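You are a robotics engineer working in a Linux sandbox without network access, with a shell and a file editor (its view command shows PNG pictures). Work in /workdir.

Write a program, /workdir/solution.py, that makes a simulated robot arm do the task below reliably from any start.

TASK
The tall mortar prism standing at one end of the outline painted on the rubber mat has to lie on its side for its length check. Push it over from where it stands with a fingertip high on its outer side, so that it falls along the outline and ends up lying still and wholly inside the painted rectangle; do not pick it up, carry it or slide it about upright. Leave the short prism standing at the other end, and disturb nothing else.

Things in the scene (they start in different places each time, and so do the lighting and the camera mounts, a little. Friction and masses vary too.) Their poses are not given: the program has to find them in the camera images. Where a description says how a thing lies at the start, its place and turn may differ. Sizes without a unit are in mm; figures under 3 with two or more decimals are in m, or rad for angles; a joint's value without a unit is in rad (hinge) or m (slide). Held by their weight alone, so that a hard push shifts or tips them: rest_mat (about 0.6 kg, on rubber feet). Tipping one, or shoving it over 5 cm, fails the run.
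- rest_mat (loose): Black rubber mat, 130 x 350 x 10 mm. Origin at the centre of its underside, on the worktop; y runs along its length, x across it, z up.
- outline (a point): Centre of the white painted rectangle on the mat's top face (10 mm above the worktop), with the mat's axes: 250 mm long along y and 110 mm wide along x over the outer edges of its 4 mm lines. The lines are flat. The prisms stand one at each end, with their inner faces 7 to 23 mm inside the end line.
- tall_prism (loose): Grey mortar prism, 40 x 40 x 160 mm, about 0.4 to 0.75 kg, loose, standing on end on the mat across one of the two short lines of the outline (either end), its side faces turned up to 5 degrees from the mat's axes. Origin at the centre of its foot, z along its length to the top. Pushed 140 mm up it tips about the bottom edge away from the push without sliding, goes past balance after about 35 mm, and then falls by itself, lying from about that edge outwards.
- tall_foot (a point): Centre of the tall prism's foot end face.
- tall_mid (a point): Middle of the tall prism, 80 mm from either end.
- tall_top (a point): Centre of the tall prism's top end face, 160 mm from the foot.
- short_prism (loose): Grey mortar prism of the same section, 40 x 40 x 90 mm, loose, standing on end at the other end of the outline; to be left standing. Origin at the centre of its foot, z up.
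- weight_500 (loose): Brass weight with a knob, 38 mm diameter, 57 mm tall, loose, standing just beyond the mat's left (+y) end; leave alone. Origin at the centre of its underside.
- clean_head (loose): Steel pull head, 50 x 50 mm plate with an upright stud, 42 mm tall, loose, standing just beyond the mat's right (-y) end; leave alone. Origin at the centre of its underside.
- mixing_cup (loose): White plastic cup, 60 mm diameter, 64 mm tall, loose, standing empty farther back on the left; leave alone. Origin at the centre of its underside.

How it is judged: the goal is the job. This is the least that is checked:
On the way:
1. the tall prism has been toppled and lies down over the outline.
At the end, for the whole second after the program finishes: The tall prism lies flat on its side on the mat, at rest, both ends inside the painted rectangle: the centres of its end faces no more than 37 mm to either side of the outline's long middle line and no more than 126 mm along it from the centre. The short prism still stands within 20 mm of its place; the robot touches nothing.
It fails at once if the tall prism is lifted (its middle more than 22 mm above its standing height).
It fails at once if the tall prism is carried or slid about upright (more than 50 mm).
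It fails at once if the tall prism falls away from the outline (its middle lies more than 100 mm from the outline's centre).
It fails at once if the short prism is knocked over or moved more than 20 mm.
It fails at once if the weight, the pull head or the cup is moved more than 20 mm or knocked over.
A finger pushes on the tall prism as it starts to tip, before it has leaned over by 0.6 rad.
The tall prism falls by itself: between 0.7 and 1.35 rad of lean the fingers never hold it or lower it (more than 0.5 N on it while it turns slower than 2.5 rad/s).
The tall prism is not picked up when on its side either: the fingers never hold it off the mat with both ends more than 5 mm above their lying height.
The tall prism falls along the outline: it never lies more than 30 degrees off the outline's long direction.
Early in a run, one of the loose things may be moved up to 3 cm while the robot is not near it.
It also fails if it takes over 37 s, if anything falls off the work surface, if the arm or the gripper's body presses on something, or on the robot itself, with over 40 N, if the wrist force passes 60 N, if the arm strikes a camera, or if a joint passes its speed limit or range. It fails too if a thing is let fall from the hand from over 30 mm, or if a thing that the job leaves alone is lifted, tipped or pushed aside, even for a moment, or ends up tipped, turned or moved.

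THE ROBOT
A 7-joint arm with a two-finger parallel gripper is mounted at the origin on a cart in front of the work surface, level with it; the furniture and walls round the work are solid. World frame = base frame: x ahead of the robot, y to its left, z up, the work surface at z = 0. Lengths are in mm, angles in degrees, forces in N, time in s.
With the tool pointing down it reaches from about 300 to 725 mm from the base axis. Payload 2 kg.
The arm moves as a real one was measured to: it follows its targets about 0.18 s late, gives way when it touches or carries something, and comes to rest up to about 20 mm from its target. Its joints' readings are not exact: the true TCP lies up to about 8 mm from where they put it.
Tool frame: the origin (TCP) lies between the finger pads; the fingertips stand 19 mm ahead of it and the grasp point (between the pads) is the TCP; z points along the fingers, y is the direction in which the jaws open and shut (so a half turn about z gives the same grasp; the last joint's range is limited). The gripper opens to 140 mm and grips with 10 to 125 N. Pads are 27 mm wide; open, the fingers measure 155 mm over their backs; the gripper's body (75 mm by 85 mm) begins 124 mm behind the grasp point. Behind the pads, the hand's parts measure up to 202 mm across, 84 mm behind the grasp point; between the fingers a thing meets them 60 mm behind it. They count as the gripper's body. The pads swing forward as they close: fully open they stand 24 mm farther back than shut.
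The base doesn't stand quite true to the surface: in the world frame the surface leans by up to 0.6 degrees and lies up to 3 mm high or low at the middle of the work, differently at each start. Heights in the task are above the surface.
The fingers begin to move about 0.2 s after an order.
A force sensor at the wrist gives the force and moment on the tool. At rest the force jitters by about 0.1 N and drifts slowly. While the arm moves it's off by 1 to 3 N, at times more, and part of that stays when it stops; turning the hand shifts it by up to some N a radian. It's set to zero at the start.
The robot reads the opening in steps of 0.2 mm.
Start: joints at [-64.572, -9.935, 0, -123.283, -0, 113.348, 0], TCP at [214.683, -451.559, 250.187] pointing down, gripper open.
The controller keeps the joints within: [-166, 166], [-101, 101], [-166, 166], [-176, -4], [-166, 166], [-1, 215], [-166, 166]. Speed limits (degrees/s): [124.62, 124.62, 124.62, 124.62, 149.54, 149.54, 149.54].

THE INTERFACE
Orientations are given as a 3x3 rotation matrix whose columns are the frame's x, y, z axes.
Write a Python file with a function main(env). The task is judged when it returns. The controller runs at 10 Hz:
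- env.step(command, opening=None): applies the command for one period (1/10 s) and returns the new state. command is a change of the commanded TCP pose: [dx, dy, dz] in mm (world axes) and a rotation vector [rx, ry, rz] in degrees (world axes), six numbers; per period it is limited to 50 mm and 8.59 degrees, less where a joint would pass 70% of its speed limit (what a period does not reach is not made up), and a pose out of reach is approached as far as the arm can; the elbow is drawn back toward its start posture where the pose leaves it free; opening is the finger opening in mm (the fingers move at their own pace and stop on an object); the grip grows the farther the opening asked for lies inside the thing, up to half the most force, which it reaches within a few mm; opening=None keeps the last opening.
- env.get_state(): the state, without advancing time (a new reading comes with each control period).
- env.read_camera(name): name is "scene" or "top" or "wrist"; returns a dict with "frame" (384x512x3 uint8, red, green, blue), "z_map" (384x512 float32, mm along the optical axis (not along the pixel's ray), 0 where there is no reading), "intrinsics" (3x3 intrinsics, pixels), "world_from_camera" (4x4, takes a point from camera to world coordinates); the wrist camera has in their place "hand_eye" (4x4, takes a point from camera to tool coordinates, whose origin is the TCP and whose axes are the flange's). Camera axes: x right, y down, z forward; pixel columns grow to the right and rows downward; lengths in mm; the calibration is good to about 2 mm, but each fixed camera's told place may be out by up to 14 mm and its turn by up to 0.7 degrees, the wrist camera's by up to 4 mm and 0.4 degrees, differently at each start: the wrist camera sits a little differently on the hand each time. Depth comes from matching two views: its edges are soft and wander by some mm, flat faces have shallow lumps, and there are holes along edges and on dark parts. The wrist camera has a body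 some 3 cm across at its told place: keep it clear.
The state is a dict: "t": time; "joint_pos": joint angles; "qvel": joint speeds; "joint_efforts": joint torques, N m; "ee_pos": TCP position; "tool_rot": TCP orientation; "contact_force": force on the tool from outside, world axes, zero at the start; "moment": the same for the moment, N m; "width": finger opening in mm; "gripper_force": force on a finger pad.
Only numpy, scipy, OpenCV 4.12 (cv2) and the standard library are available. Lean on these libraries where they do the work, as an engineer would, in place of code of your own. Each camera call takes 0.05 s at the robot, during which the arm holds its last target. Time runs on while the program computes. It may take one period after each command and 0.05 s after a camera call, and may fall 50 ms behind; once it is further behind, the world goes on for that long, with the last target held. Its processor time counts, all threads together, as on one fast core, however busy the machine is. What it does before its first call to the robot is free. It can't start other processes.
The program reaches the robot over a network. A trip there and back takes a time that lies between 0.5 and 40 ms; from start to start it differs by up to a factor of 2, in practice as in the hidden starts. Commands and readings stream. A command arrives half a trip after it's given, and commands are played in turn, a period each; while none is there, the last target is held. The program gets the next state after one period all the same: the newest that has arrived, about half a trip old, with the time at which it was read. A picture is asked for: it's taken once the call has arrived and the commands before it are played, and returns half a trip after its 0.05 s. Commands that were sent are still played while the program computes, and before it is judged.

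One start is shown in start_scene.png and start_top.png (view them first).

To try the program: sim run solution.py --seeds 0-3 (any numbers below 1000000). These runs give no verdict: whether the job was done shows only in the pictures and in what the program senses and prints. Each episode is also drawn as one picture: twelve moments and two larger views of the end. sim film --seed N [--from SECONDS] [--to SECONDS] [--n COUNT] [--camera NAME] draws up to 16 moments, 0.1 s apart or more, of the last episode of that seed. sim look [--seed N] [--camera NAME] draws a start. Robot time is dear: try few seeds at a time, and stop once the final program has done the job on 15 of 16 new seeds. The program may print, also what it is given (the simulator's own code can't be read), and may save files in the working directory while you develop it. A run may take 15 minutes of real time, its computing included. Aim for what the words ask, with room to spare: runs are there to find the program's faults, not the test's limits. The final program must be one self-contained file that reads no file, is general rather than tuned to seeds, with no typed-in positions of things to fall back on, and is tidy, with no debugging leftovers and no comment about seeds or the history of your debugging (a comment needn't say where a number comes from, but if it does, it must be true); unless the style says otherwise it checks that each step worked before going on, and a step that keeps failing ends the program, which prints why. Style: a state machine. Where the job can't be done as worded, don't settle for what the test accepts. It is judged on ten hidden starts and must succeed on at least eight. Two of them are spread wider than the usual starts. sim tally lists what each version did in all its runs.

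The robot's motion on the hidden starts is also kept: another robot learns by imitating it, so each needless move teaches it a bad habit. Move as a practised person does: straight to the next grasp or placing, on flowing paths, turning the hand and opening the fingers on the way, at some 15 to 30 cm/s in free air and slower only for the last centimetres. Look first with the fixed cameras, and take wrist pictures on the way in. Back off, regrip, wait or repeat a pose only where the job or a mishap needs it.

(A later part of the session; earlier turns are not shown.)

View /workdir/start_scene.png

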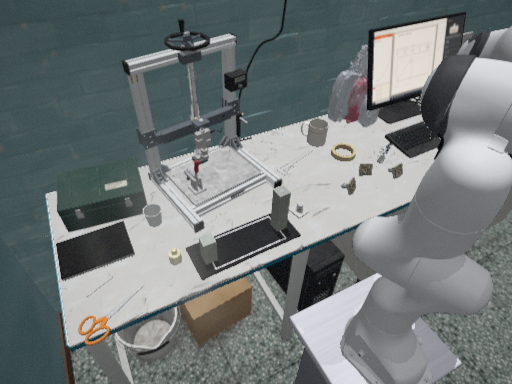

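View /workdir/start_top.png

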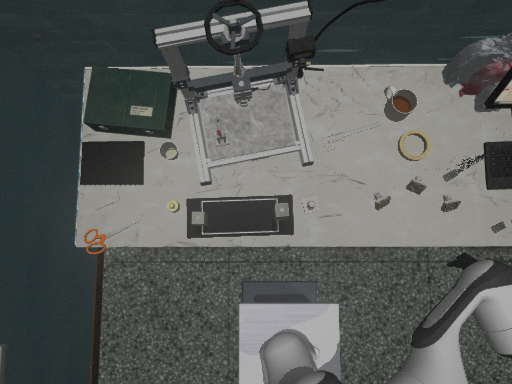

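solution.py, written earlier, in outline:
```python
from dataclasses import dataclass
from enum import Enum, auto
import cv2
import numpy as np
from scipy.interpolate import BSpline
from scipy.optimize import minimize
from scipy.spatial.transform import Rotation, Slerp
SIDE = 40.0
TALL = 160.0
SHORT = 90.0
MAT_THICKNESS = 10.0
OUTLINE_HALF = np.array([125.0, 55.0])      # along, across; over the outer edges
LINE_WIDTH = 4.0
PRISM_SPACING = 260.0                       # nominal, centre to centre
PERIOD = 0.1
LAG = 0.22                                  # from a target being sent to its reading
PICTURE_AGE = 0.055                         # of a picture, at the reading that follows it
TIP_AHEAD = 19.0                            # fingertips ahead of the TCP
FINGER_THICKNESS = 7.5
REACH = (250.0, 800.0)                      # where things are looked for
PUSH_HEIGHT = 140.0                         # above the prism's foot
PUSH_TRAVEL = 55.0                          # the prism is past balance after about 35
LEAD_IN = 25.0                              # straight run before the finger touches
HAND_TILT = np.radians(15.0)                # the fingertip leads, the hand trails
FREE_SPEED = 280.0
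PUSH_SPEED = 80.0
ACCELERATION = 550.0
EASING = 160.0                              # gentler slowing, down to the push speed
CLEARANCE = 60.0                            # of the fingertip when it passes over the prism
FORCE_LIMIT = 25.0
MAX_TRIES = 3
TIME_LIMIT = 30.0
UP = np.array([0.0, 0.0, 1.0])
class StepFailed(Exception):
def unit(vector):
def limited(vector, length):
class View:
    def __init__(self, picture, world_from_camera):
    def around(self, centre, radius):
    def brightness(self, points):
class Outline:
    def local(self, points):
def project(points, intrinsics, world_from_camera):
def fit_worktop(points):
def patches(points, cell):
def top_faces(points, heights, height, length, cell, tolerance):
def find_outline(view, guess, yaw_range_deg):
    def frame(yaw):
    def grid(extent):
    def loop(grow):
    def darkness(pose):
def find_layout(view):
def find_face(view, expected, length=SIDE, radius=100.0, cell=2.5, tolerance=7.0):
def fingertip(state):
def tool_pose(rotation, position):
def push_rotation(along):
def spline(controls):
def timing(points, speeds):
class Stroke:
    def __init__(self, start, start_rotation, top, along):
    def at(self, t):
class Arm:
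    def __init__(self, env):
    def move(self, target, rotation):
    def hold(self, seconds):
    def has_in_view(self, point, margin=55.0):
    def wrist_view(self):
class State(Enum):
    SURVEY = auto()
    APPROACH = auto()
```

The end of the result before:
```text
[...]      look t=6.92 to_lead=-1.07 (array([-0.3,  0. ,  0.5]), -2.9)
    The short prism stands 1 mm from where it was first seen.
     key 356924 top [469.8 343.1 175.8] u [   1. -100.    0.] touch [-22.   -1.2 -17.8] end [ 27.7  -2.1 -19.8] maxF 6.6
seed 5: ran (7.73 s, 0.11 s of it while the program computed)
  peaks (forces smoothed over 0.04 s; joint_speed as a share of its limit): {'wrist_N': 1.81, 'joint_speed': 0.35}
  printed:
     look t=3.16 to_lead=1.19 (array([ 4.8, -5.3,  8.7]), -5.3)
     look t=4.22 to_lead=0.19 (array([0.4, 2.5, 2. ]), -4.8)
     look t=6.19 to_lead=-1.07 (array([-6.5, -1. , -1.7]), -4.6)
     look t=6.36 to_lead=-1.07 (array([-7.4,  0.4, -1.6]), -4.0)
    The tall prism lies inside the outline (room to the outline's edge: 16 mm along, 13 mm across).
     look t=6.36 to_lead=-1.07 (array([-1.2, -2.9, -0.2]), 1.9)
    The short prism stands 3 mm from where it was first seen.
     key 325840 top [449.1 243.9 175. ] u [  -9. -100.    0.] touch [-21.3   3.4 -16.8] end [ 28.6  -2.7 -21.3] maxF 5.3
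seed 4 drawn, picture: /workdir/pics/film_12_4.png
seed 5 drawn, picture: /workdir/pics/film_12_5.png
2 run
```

```bash
cd /workdir; sim film --seed 4 --from 4.2 --to 7.4 --n 16; cat > t5.py <<'E'
import numpy as np,pickle,sys
import solution as S
np.set_printoptions(precision=1,suppress=True,linewidth=200)
log,pics,top,u=pickle.load(open(f'data/r{sys.argv[1]}.pkl','rb'));A=np.array([u,np.cross(S.UP,u),S.UP])
p=None
for s in log:
    q=S.fingertip(s)
    print(f"{s['t']:.2f} {s['clock']:.2f}",A@(q-top),'v',0 if p is None else round(np.linalg.norm(q-p)/(s['t']-t)),'err',A@s['err'],'trim',A@s['trim'],'F',A@s['contact_force']);p=q;t=s['t']
E
python3 t5.py 356924; python3 t5.py 356537
```

View /workdir/pics/film_12_5.png

View /workdir/pics/film_10_1.png

```text
picture: /workdir/pics/part_0_4.png
0.40 0.10 [ 791.8 -261.5   53.8] v 0 err [0. 0. 0.] trim [0. 0. 0.] F [0. 0. 0.]
0.50 0.20 [ 791.7 -261.5   53.7] v 1 err [-0.9  0.4 -0. ] trim [-0.2  0.1 -0. ] F [ 0.2 -0.1  0.1]
0.60 0.30 [ 790.4 -260.6   52.8] v 18 err [-1.6  0.6  0.1] trim [-0.6  0.2  0. ] F [ 0.6 -0.3  0.1]
0.70 0.40 [ 785.4 -257.4   50.6] v 64 err [-1.1  0.1  1. ] trim [-0.9  0.3  0.3] F [ 1.4 -1.  -0.2]
0.80 0.50 [ 774.7 -251.5   48.6] v 124 err [-2.4 -0.8  3.1] trim [-1.5  0.1  1. ] F [1.5 1.  1.3]
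0.90 0.60 [ 758.2 -243.1   48.2] v 185 err [-3.5 -2.2  5.1] trim [-2.4 -0.5  2.3] F [-0.   2.1 -1. ]
1.00 0.70 [ 736.4 -232.4   49.6] v 243 err [-3.9 -4.1  5.4] trim [-3.3 -1.5  3.7] F [ 1.7  0.2 -2.2]
1.10 0.80 [ 710.4 -220.2   52.1] v 288 err [-4.2 -6.4  4. ] trim [-4.4 -3.1  4.7] F [0.  1.9 1.8]
1.20 0.90 [ 681.6 -209.3   54.7] v 309 err [-3.8 -8.9  1.5] trim [-5.4 -5.3  5. ] F [ 0.7  0.2 -0.8]
1.30 1.00 [ 652.3 -200.4   56.8] v 307 err [ -1.3 -10.   -1.3] trim [-5.7 -7.8  4.7] F [-1.   1.3  0.2]
1.40 1.10 [ 623.7 -193.    57.8] v 296 err [ 1.8 -9.1 -3.4] trim [ -5.2 -10.1   3.9] F [ 0.9  2.3 -2. ]
1.50 1.20 [ 596.  -186.2   57.6] v 285 err [ 4.2 -6.7 -4.5] trim [ -4.2 -11.8   2.7] F [ 0.7  2.4 -3.1]
1.60 1.30 [ 569.3 -179.3   56.6] v 276 err [ 5.6 -3.8 -4.4] trim [ -2.8 -12.7   1.6] F [1.4 0.6 0.5]
1.70 1.40 [ 543.4 -171.9   55.2] v 270 err [ 6.  -1.  -3.4] trim [ -1.3 -13.    0.8] F [ 1.4  0.7 -0.1]
1.80 1.50 [ 517.9 -163.8   53.7] v 268 err [ 5.7  1.3 -2. ] trim [  0.2 -12.6   0.3] F [ 1.5  2.5 -0.1]
1.90 1.60 [ 492.6 -155.    52.4] v 268 err [ 4.9  2.7 -0.6] trim [  1.4 -12.    0.1] F [0.4 3.1 1.2]
2.00 1.70 [ 467.4 -145.7   51.5] v 269 err [3.8 3.5 0.6] trim [  2.3 -11.1   0.3] F [1.9 2.2 2.8]
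2.10 1.80 [ 442.1 -137.3   49.7] v 268 err [2.7 3.6 1.4] trim [  3.  -10.2   0.6] F [1.9 1.5 1.4]
2.20 1.90 [ 417.1 -130.6   47.9] v 259 err [1.6 4.6 3.2] trim [ 3.4 -9.1  1.4] F [1.3 2.4 1. ]
2.30 2.00 [ 392.8 -123.4   48.5] v 254 err [0.2 7.2 4.9] trim [ 3.5 -7.3  2.6] F [ 0.1  2.5 -0.2]
2.40 2.10 [ 367.7 -114.7   50.7] v 266 err [-1.9  9.3  4.2] trim [ 3.  -4.9  3.7] F [ 1.7  2.8 -1.6]
2.50 2.20 [ 340.7 -104.7   52.7] v 289 err [-3.3  9.7  2. ] trim [ 2.2 -2.5  4.2] F [3.4 2.8 0.3]
2.60 2.30 [311.6 -94.3  53.8] v 309 err [-2.8  8.6 -0.1] trim [ 1.5 -0.4  4.2] F [2.4 1.6 1. ]
2.70 2.40 [283.4 -83.9  54.2] v 301 err [-0.3  7.1 -1.2] trim [1.4 1.4 3.8] F [2.3 3.6 0.1]
2.80 2.50 [256.6 -73.5  54.1] v 287 err [ 1.3  5.5 -1.7] trim [1.7 2.8 3.4] F [2.  1.1 0.5]
2.90 2.60 [230.4 -63.7  53.5] v 280 err [ 1.4  3.6 -1.7] trim [2.1 3.7 3. ] F [-0.1  3.8  2.7]
3.00 2.70 [204.6 -54.7  52.9] v 274 err [ 0.9  2.2 -1.2] trim [2.3 4.2 2.7] F [-0.6  3.5 -0.1]
3.10 2.80 [178.7 -46.4  52.5] v 272 err [-0.   1.3 -0.6] trim [2.3 4.6 2.6] F [1.1 2.5 0.6]
3.20 2.90 [152.5 -39.   52.4] v 272 err [-1.   0.9 -0.2] trim [2.  4.8 2.5] F [1.4 6.3 1.2]
3.30 3.00 [125.8 -32.2  52.9] v 275 err [-1.8  0.9 -0.3] trim [1.6 5.  2.4] F [1.3 5.9 1.8]
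3.40 3.10 [ 98.5 -26.2  53.6] v 280 err [-2.2  1.2 -0.7] trim [1.  5.3 2.3] F [0.5 5.9 1.9]
3.50 3.20 [ 70.5 -21.1  54.2] v 285 err [-2.2  1.5 -1.5] trim [0.5 5.7 1.9] F [0.5 4.1 1.5]
3.67 3.30 [ 24.5 -17.2  53.1] v 277 err [-1.7  1.7 -2.2] trim [0.1 6.1 1.3] F [-0.6  2.7 -0. ]
3.77 3.40 [  6.7 -15.3  51.4] v 181 err [-1.1  2.8 -1.1] trim [-0.2  6.8  1. ] F [0.7 3.9 0.8]
3.87 3.50 [ -9.3 -10.6  52.6] v 167 err [-3.3  2.8  1.4] trim [-1.   7.5  1.4] F [1.3 4.1 0.6]
3.97 3.60 [-27.6  -5.8  54.5] v 190 err [-0.   0.8  1.6] trim [-1.   7.7  1.8] F [2.9 4.5 0.2]
4.07 3.70 [-46.6  -2.9  53.7] v 192 err [-0.6 -0.5  1.1] trim [-1.2  7.6  2.1] F [-0.2  4.  -0.1]
4.17 3.80 [-62.9  -1.6  48.1] v 173 err [-1.  -0.9  1.2] trim [-1.4  7.4  2.4] F [3.1 4.  2.2]
4.27 3.90 [-74.   -1.4  37.7] v 152 err [ 0.2 -0.8  2.7] trim [-1.4  7.2  3. ] F [ 0.3  4.5 -0.6]
4.37 4.00 [-78.2  -2.   24.2] v 142 err [ 1.  -0.4  5. ] trim [-1.2  7.1  4.3] F [-0.3  4.3 -0. ]
4.47 4.10 [-80.3   0.2  10. ] v 145 err [-2.1  0.5  5.1] trim [-1.7  7.2  5.5] F [0.1 4.  0.1]
4.57 4.20 [-79.5   4.6  -2.4] v 132 err [-2.9 -1.5  3.7] trim [-2.4  6.9  6.5] F [-1.7  4.7 -0.4]
4.73 4.30 [-72.4   9.1 -17.9] v 106 err [-1.8 -5.8  1.8] trim [-2.9  5.4  6.9] F [2.  6.  0.3]
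4.83 4.40 [-67.5  10.  -21.8] v 64 err [  3.3 -10.2   2. ] trim [-2.   2.8  7.4] F [0.3 5.7 1.8]
4.93 4.50 [-61.6   9.4 -22.4] v 59 err [  6.1 -11.    2.6] trim [-0.5  0.1  8.1] F [0.6 4.4 0.5]
5.03 4.55 [-54.4   7.6 -20.7] v 76 err [  5.4 -10.2   2.5] trim [ 0.8 -2.5  8.7] F [0.4 4.4 0.4]
5.20 4.55 [-42.    3.8 -16. ] v 83 err [ 5.3 -8.3  0.9] trim [ 2.2 -4.5  8.9] F [1.6 4.4 0.4]
5.30 4.65 [-37.6   1.7 -14. ] v 53 err [ 3.8 -4.2 -3.3] trim [ 3.1 -5.6  8.1] F [0.9 4.5 1.7]
5.40 4.75 [-34.3  -0.2 -14.1] v 38 err [ 1.5 -2.  -5.3] trim [ 3.5 -6.1  6.7] F [0.6 4.  1.1]
5.50 4.85 [-28.7  -1.3 -15.9] v 60 err [-1.9 -0.  -5.4] trim [ 3.  -6.1  5.4] F [0.5 4.4 0.7]
5.60 4.95 [-22.   -1.2 -17.8] v 69 err [-1.3  1.2 -3.8] trim [ 2.7 -5.8  4.5] F [-0.4  5.   1.7]
5.70 5.05 [-14.1  -0.6 -18.9] v 81 err [ 0.   1.1 -2.1] trim [ 2.7 -5.5  3.9] F [1.  5.  2.7]
5.80 5.15 [ -5.2  -0.  -19.8] v 90 err [ 0.   0.6 -1. ] trim [ 2.7 -5.4  3.7] F [0.7 5.  2.6]
5.90 5.25 [  4.    0.5 -20.5] v 92 err [-0.9  0.  -0.2] trim [ 2.5 -5.4  3.7] F [1.6 3.8 1.1]
6.00 5.35 [ 12.9   0.9 -21.1] v 90 err [-2.  -0.5  0.6] trim [ 2.  -5.5  3.8] F [2.  4.3 1. ]
6.10 5.43 [ 21.    1.  -21.3] v 81 err [-3.  -0.9  1.1] trim [ 1.2 -5.7  4.1] F [0.7 4.4 1.1]
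6.20 5.43 [ 27.    0.7 -20.9] v 60 err [-3.1 -1.   1.3] trim [ 0.4 -6.   4.4] F [0.8 4.8 1.4]
6.30 5.43 [ 29.6  -0.2 -20.2] v 28 err [-2.3 -0.7  0.9] trim [-0.1 -6.1  4.6] F [1.6 4.3 1.3]
6.40 5.43 [ 29.5  -1.3 -19.6] v 12 err [-2.4  0.2  0.2] trim [-0.7 -6.1  4.7] F [1.5 4.7 1.4]
6.50 5.43 [ 28.3  -2.2 -19.4] v 15 err [-2.   1.3 -0.4] trim [-1.2 -5.8  4.6] F [0.6 4.3 1. ]
6.60 5.43 [ 27.5  -2.7 -19.5] v 10 err [-0.8  2.2 -0.6] trim [-1.4 -5.2  4.4] F [0.7 4.4 1.2]
6.70 5.43 [ 27.2  -2.8 -19.6] v 3 err [ 0.   2.7 -0.5] trim [-1.4 -4.6  4.3] F [1.1 4.6 1.2]
6.87 5.43 [ 27.7  -2.1 -19.8] v 5 err [ 0.3  2.8 -0.4] trim [-1.3 -3.9  4.2] F [1.  4.6 1.1]
0.41 0.10 [-379.3  339.3   57.6] v 0 err [0. 0. 0.] trim [0. 0. 0.] F [-0. -0. -0.]
0.51 0.20 [-379.3  339.2   57.6] v 1 err [ 0.5 -0.9 -0. ] trim [ 0.1 -0.2 -0. ] F [0.2 0.2 0.2]
0.61 0.30 [-378.8  337.5   57.6] v 18 err [ 0.8 -1.6  0. ] trim [ 0.3 -0.6 -0. ] F [ 0.3  0.6 -0.6]
0.71 0.40 [-376.8  331.5   57.3] v 63 err [ 0.7 -0.5  0.1] trim [ 0.5 -0.8  0. ] F [-0.2  0.7 -1.6]
0.81 0.50 [-371.9  318.9   56.5] v 135 err [ 1.8 -0.5  0.4] trim [ 1.  -0.9  0.1] F [-0.6  0.4  0.2]
0.91 0.60 [-363.   300.4   55.6] v 205 err [2.9 0.9 1. ] trim [ 1.7 -0.6  0.4] F [ 1.3  0.3 -1.4]
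1.01 0.70 [-350.8  277.6   54.6] v 259 err [2.8 3.4 1.7] trim [2.4 0.2 0.8] F [-0.5  0.3  1. ]
1.11 0.80 [-336.   252.7   53.8] v 289 err [2.1 5.7 2.1] trim [2.9 1.6 1.3] F [ 1.2  0.  -1.2]
1.21 0.90 [-319.8  228.5   53.2] v 292 err [1.  6.9 2. ] trim [3.1 3.4 1.8] F [ 1.5 -2.3 -2.1]
1.31 1.00 [-302.9  206.2   52.5] v 280 err [-0.9  7.1  1.3] trim [2.9 5.1 2.1] F [ 2.3 -1.3  2.3]
1.41 1.10 [-286.   185.5   50.9] v 268 err [-2.9  5.8  0.1] trim [2.2 6.6 2.2] F [ 2.2 -3.9 -0.1]
1.51 1.20 [-269.   165.9   47.7] v 261 err [-4.5  3.2 -0.5] trim [1.1 7.4 2. ] F [ 2.7 -2.3  0.6]
1.61 1.30 [-251.8  147.    42.8] v 261 err [-5.5 -0.  -0.2] trim [-0.3  7.4  2. ] F [ 6.7 -1.7 -2. ]
1.71 1.40 [-234.3  128.    37.2] v 264 err [-6.1 -3.4  1.3] trim [-1.8  6.5  2.3] F [ 2.6 -1.4 -1.2]
1.81 1.50 [-217.   108.5   31.7] v 266 err [-6.3 -6.   2.7] trim [-3.4  5.   3. ] F [ 5.4 -2.6  1.8]
1.91 1.60 [-199.8   89.4   26.2] v 263 err [-5.5 -7.4  3.3] trim [-4.8  3.2  3.8] F [ 5.  -4.6  1.5]
2.01 1.70 [-182.6   71.6   20.7] v 253 err [-4.2 -7.7  3.3] trim [-5.8  1.3  4.7] F [ 4.1 -3.6 -0.5]
2.11 1.80 [-165.4   56.1   15. ] v 239 err [-3.  -7.2  2.8] trim [-6.6 -0.5  5.4] F [ 5.6 -2.9 -0.4]
2.21 1.90 [-148.2   43.2    9.3] v 222 err [-2.  -6.6  2.1] trim [-7.1 -2.2  5.9] F [ 7.  -5.6 -1.1]
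2.31 2.00 [-131.7   32.5    3.6] v 205 err [-1.5 -6.4  1.1] trim [-7.5 -3.8  6.2] F [ 5.  -5.3  1.3]
2.41 2.10 [-116.6   22.6   -1.6] v 188 err [-0.9 -5.9  0. ] trim [-7.7 -5.3  6.2] F [ 4.4 -3.7  0.8]
2.51 2.12 [-102.8   13.1   -5.8] v 172 err [ 0.6 -4.1 -1.3] trim [-7.6 -6.3  5.8] F [ 7.1 -3.9  0.9]
2.61 2.12 [-92.1   6.7  -9.3] v 130 err [ 2.6 -0.6 -3.3] trim [-6.9 -6.4  5. ] F [ 6.8 -3.9  1.1]
2.77 2.22 [-86.1   4.2 -11.8] v 42 err [ 6.6  1.7 -5.5] trim [-5.3 -6.   3.6] F [ 6.  -3.3  0.2]
2.88 2.32 [-85.3   3.6 -12.5] v 12 err [ 5.9  2.9 -4.8] trim [-3.8 -5.3  2.4] F [ 5.4 -3.   0.3]
3.04 2.42 [-77.1   0.7 -16.2] v 56 err [ 6.8  2.6 -4.6] trim [-2.1 -4.6  1.3] F [ 4.9 -3.1 -0.3]
3.14 2.52 [-71.   -0.9 -18.8] v 69 err [ 6.1  2.4 -2.8] trim [-0.6 -4.   0.6] F [ 5.3 -3.2  0.5]
3.24 2.62 [-63.3  -2.7 -21.6] v 83 err [ 5.3  2.6 -1.1] trim [ 0.8 -3.4  0.3] F [ 6.  -3.5 -1.2]
3.34 2.72 [-54.6  -4.2 -24.3] v 92 err [2.2 3.8 1.3] trim [ 1.3 -2.4  0.6] F [ 5.4 -2.5 -0.8]
3.44 2.82 [-45.7  -4.8 -25.7] v 90 err [0.4 4.7 3.8] trim [ 1.4 -1.3  1.6] F [ 5.1 -3.9  1.3]
3.54 2.92 [-37.2  -4.4 -25.5] v 85 err [-1.2  5.   5.4] trim [ 1.1 -0.   2.9] F [ 5.7 -2.2 -1. ]
3.64 3.02 [-29.3  -3.3 -24.1] v 81 err [-2.1  4.5  5.3] trim [0.6 1.1 4.2] F [ 5.2 -4.1 -1.5]
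3.74 3.12 [-22.   -2.  -22.2] v 77 err [-2.3  3.4  4. ] trim [0.  2.  5.2] F [ 3.9 -4.7 -0.7]
3.84 3.22 [-15.9  -1.2 -20.5] v 63 err [-1.7  2.   2.1] trim [-0.4  2.5  5.8] F [ 5.5 -3.5 -0.5]
3.94 3.32 [ -9.1  -0.6 -19.2] v 70 err [0.1 1.2 0.5] trim [-0.4  2.8  5.9] F [ 4.7 -2.7 -1.8]
4.04 3.42 [ -1.5  -0.4 -18.1] v 77 err [ 1.3  0.6 -0.9] trim [-0.1  2.9  5.7] F [ 5.9 -3.8  0.3]
4.14 3.52 [  7.    0.2 -17.7] v 85 err [ 1.7  0.4 -1.9] trim [0.4 3.  5.2] F [ 5.8 -4.1  1. ]
4.24 3.61 [ 16.    1.  -18.2] v 90 err [ 1.1 -0.2 -2.3] trim [0.6 3.  4.6] F [ 5.4 -3.3 -0.4]
4.34 3.61 [ 23.3   1.7 -19. ] v 74 err [ 0.2 -1.  -1.8] trim [0.7 2.7 4.2] F [ 5.9 -3.5  0.7]
4.44 3.61 [ 27.1   2.3 -19.7] v 39 err [ 0.2 -1.7 -1. ] trim [0.8 2.3 3.9] F [ 6.  -3.1  0.3]
4.54 3.61 [ 27.7   2.6 -20.1] v 8 err [-0.1 -2.3 -0.3] trim [0.7 1.7 3.8] F [ 5.7 -3.5  0.2]
4.64 3.61 [ 26.9   2.8 -20.3] v 8 err [-0.2 -2.6  0.1] trim [0.7 1.1 3.9] F [ 5.3 -3.6  0.3]
4.74 3.61 [ 26.2   2.7 -20.1] v 8 err [ 0.6 -2.8  0.3] trim [0.8 0.4 3.9] F [ 5.5 -3.5  0.1]
4.84 3.61 [ 26.    2.5 -20. ] v 3 err [ 1.3 -2.7  0.1] trim [ 1.1 -0.3  4. ] F [ 5.6 -3.4  0.2]
5.01 3.61 [ 26.8   1.9 -19.8] v 6 err [ 1.5 -2.5 -0. ] trim [ 1.5 -0.9  4. ] F [ 5.5 -3.1  0.3]
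```

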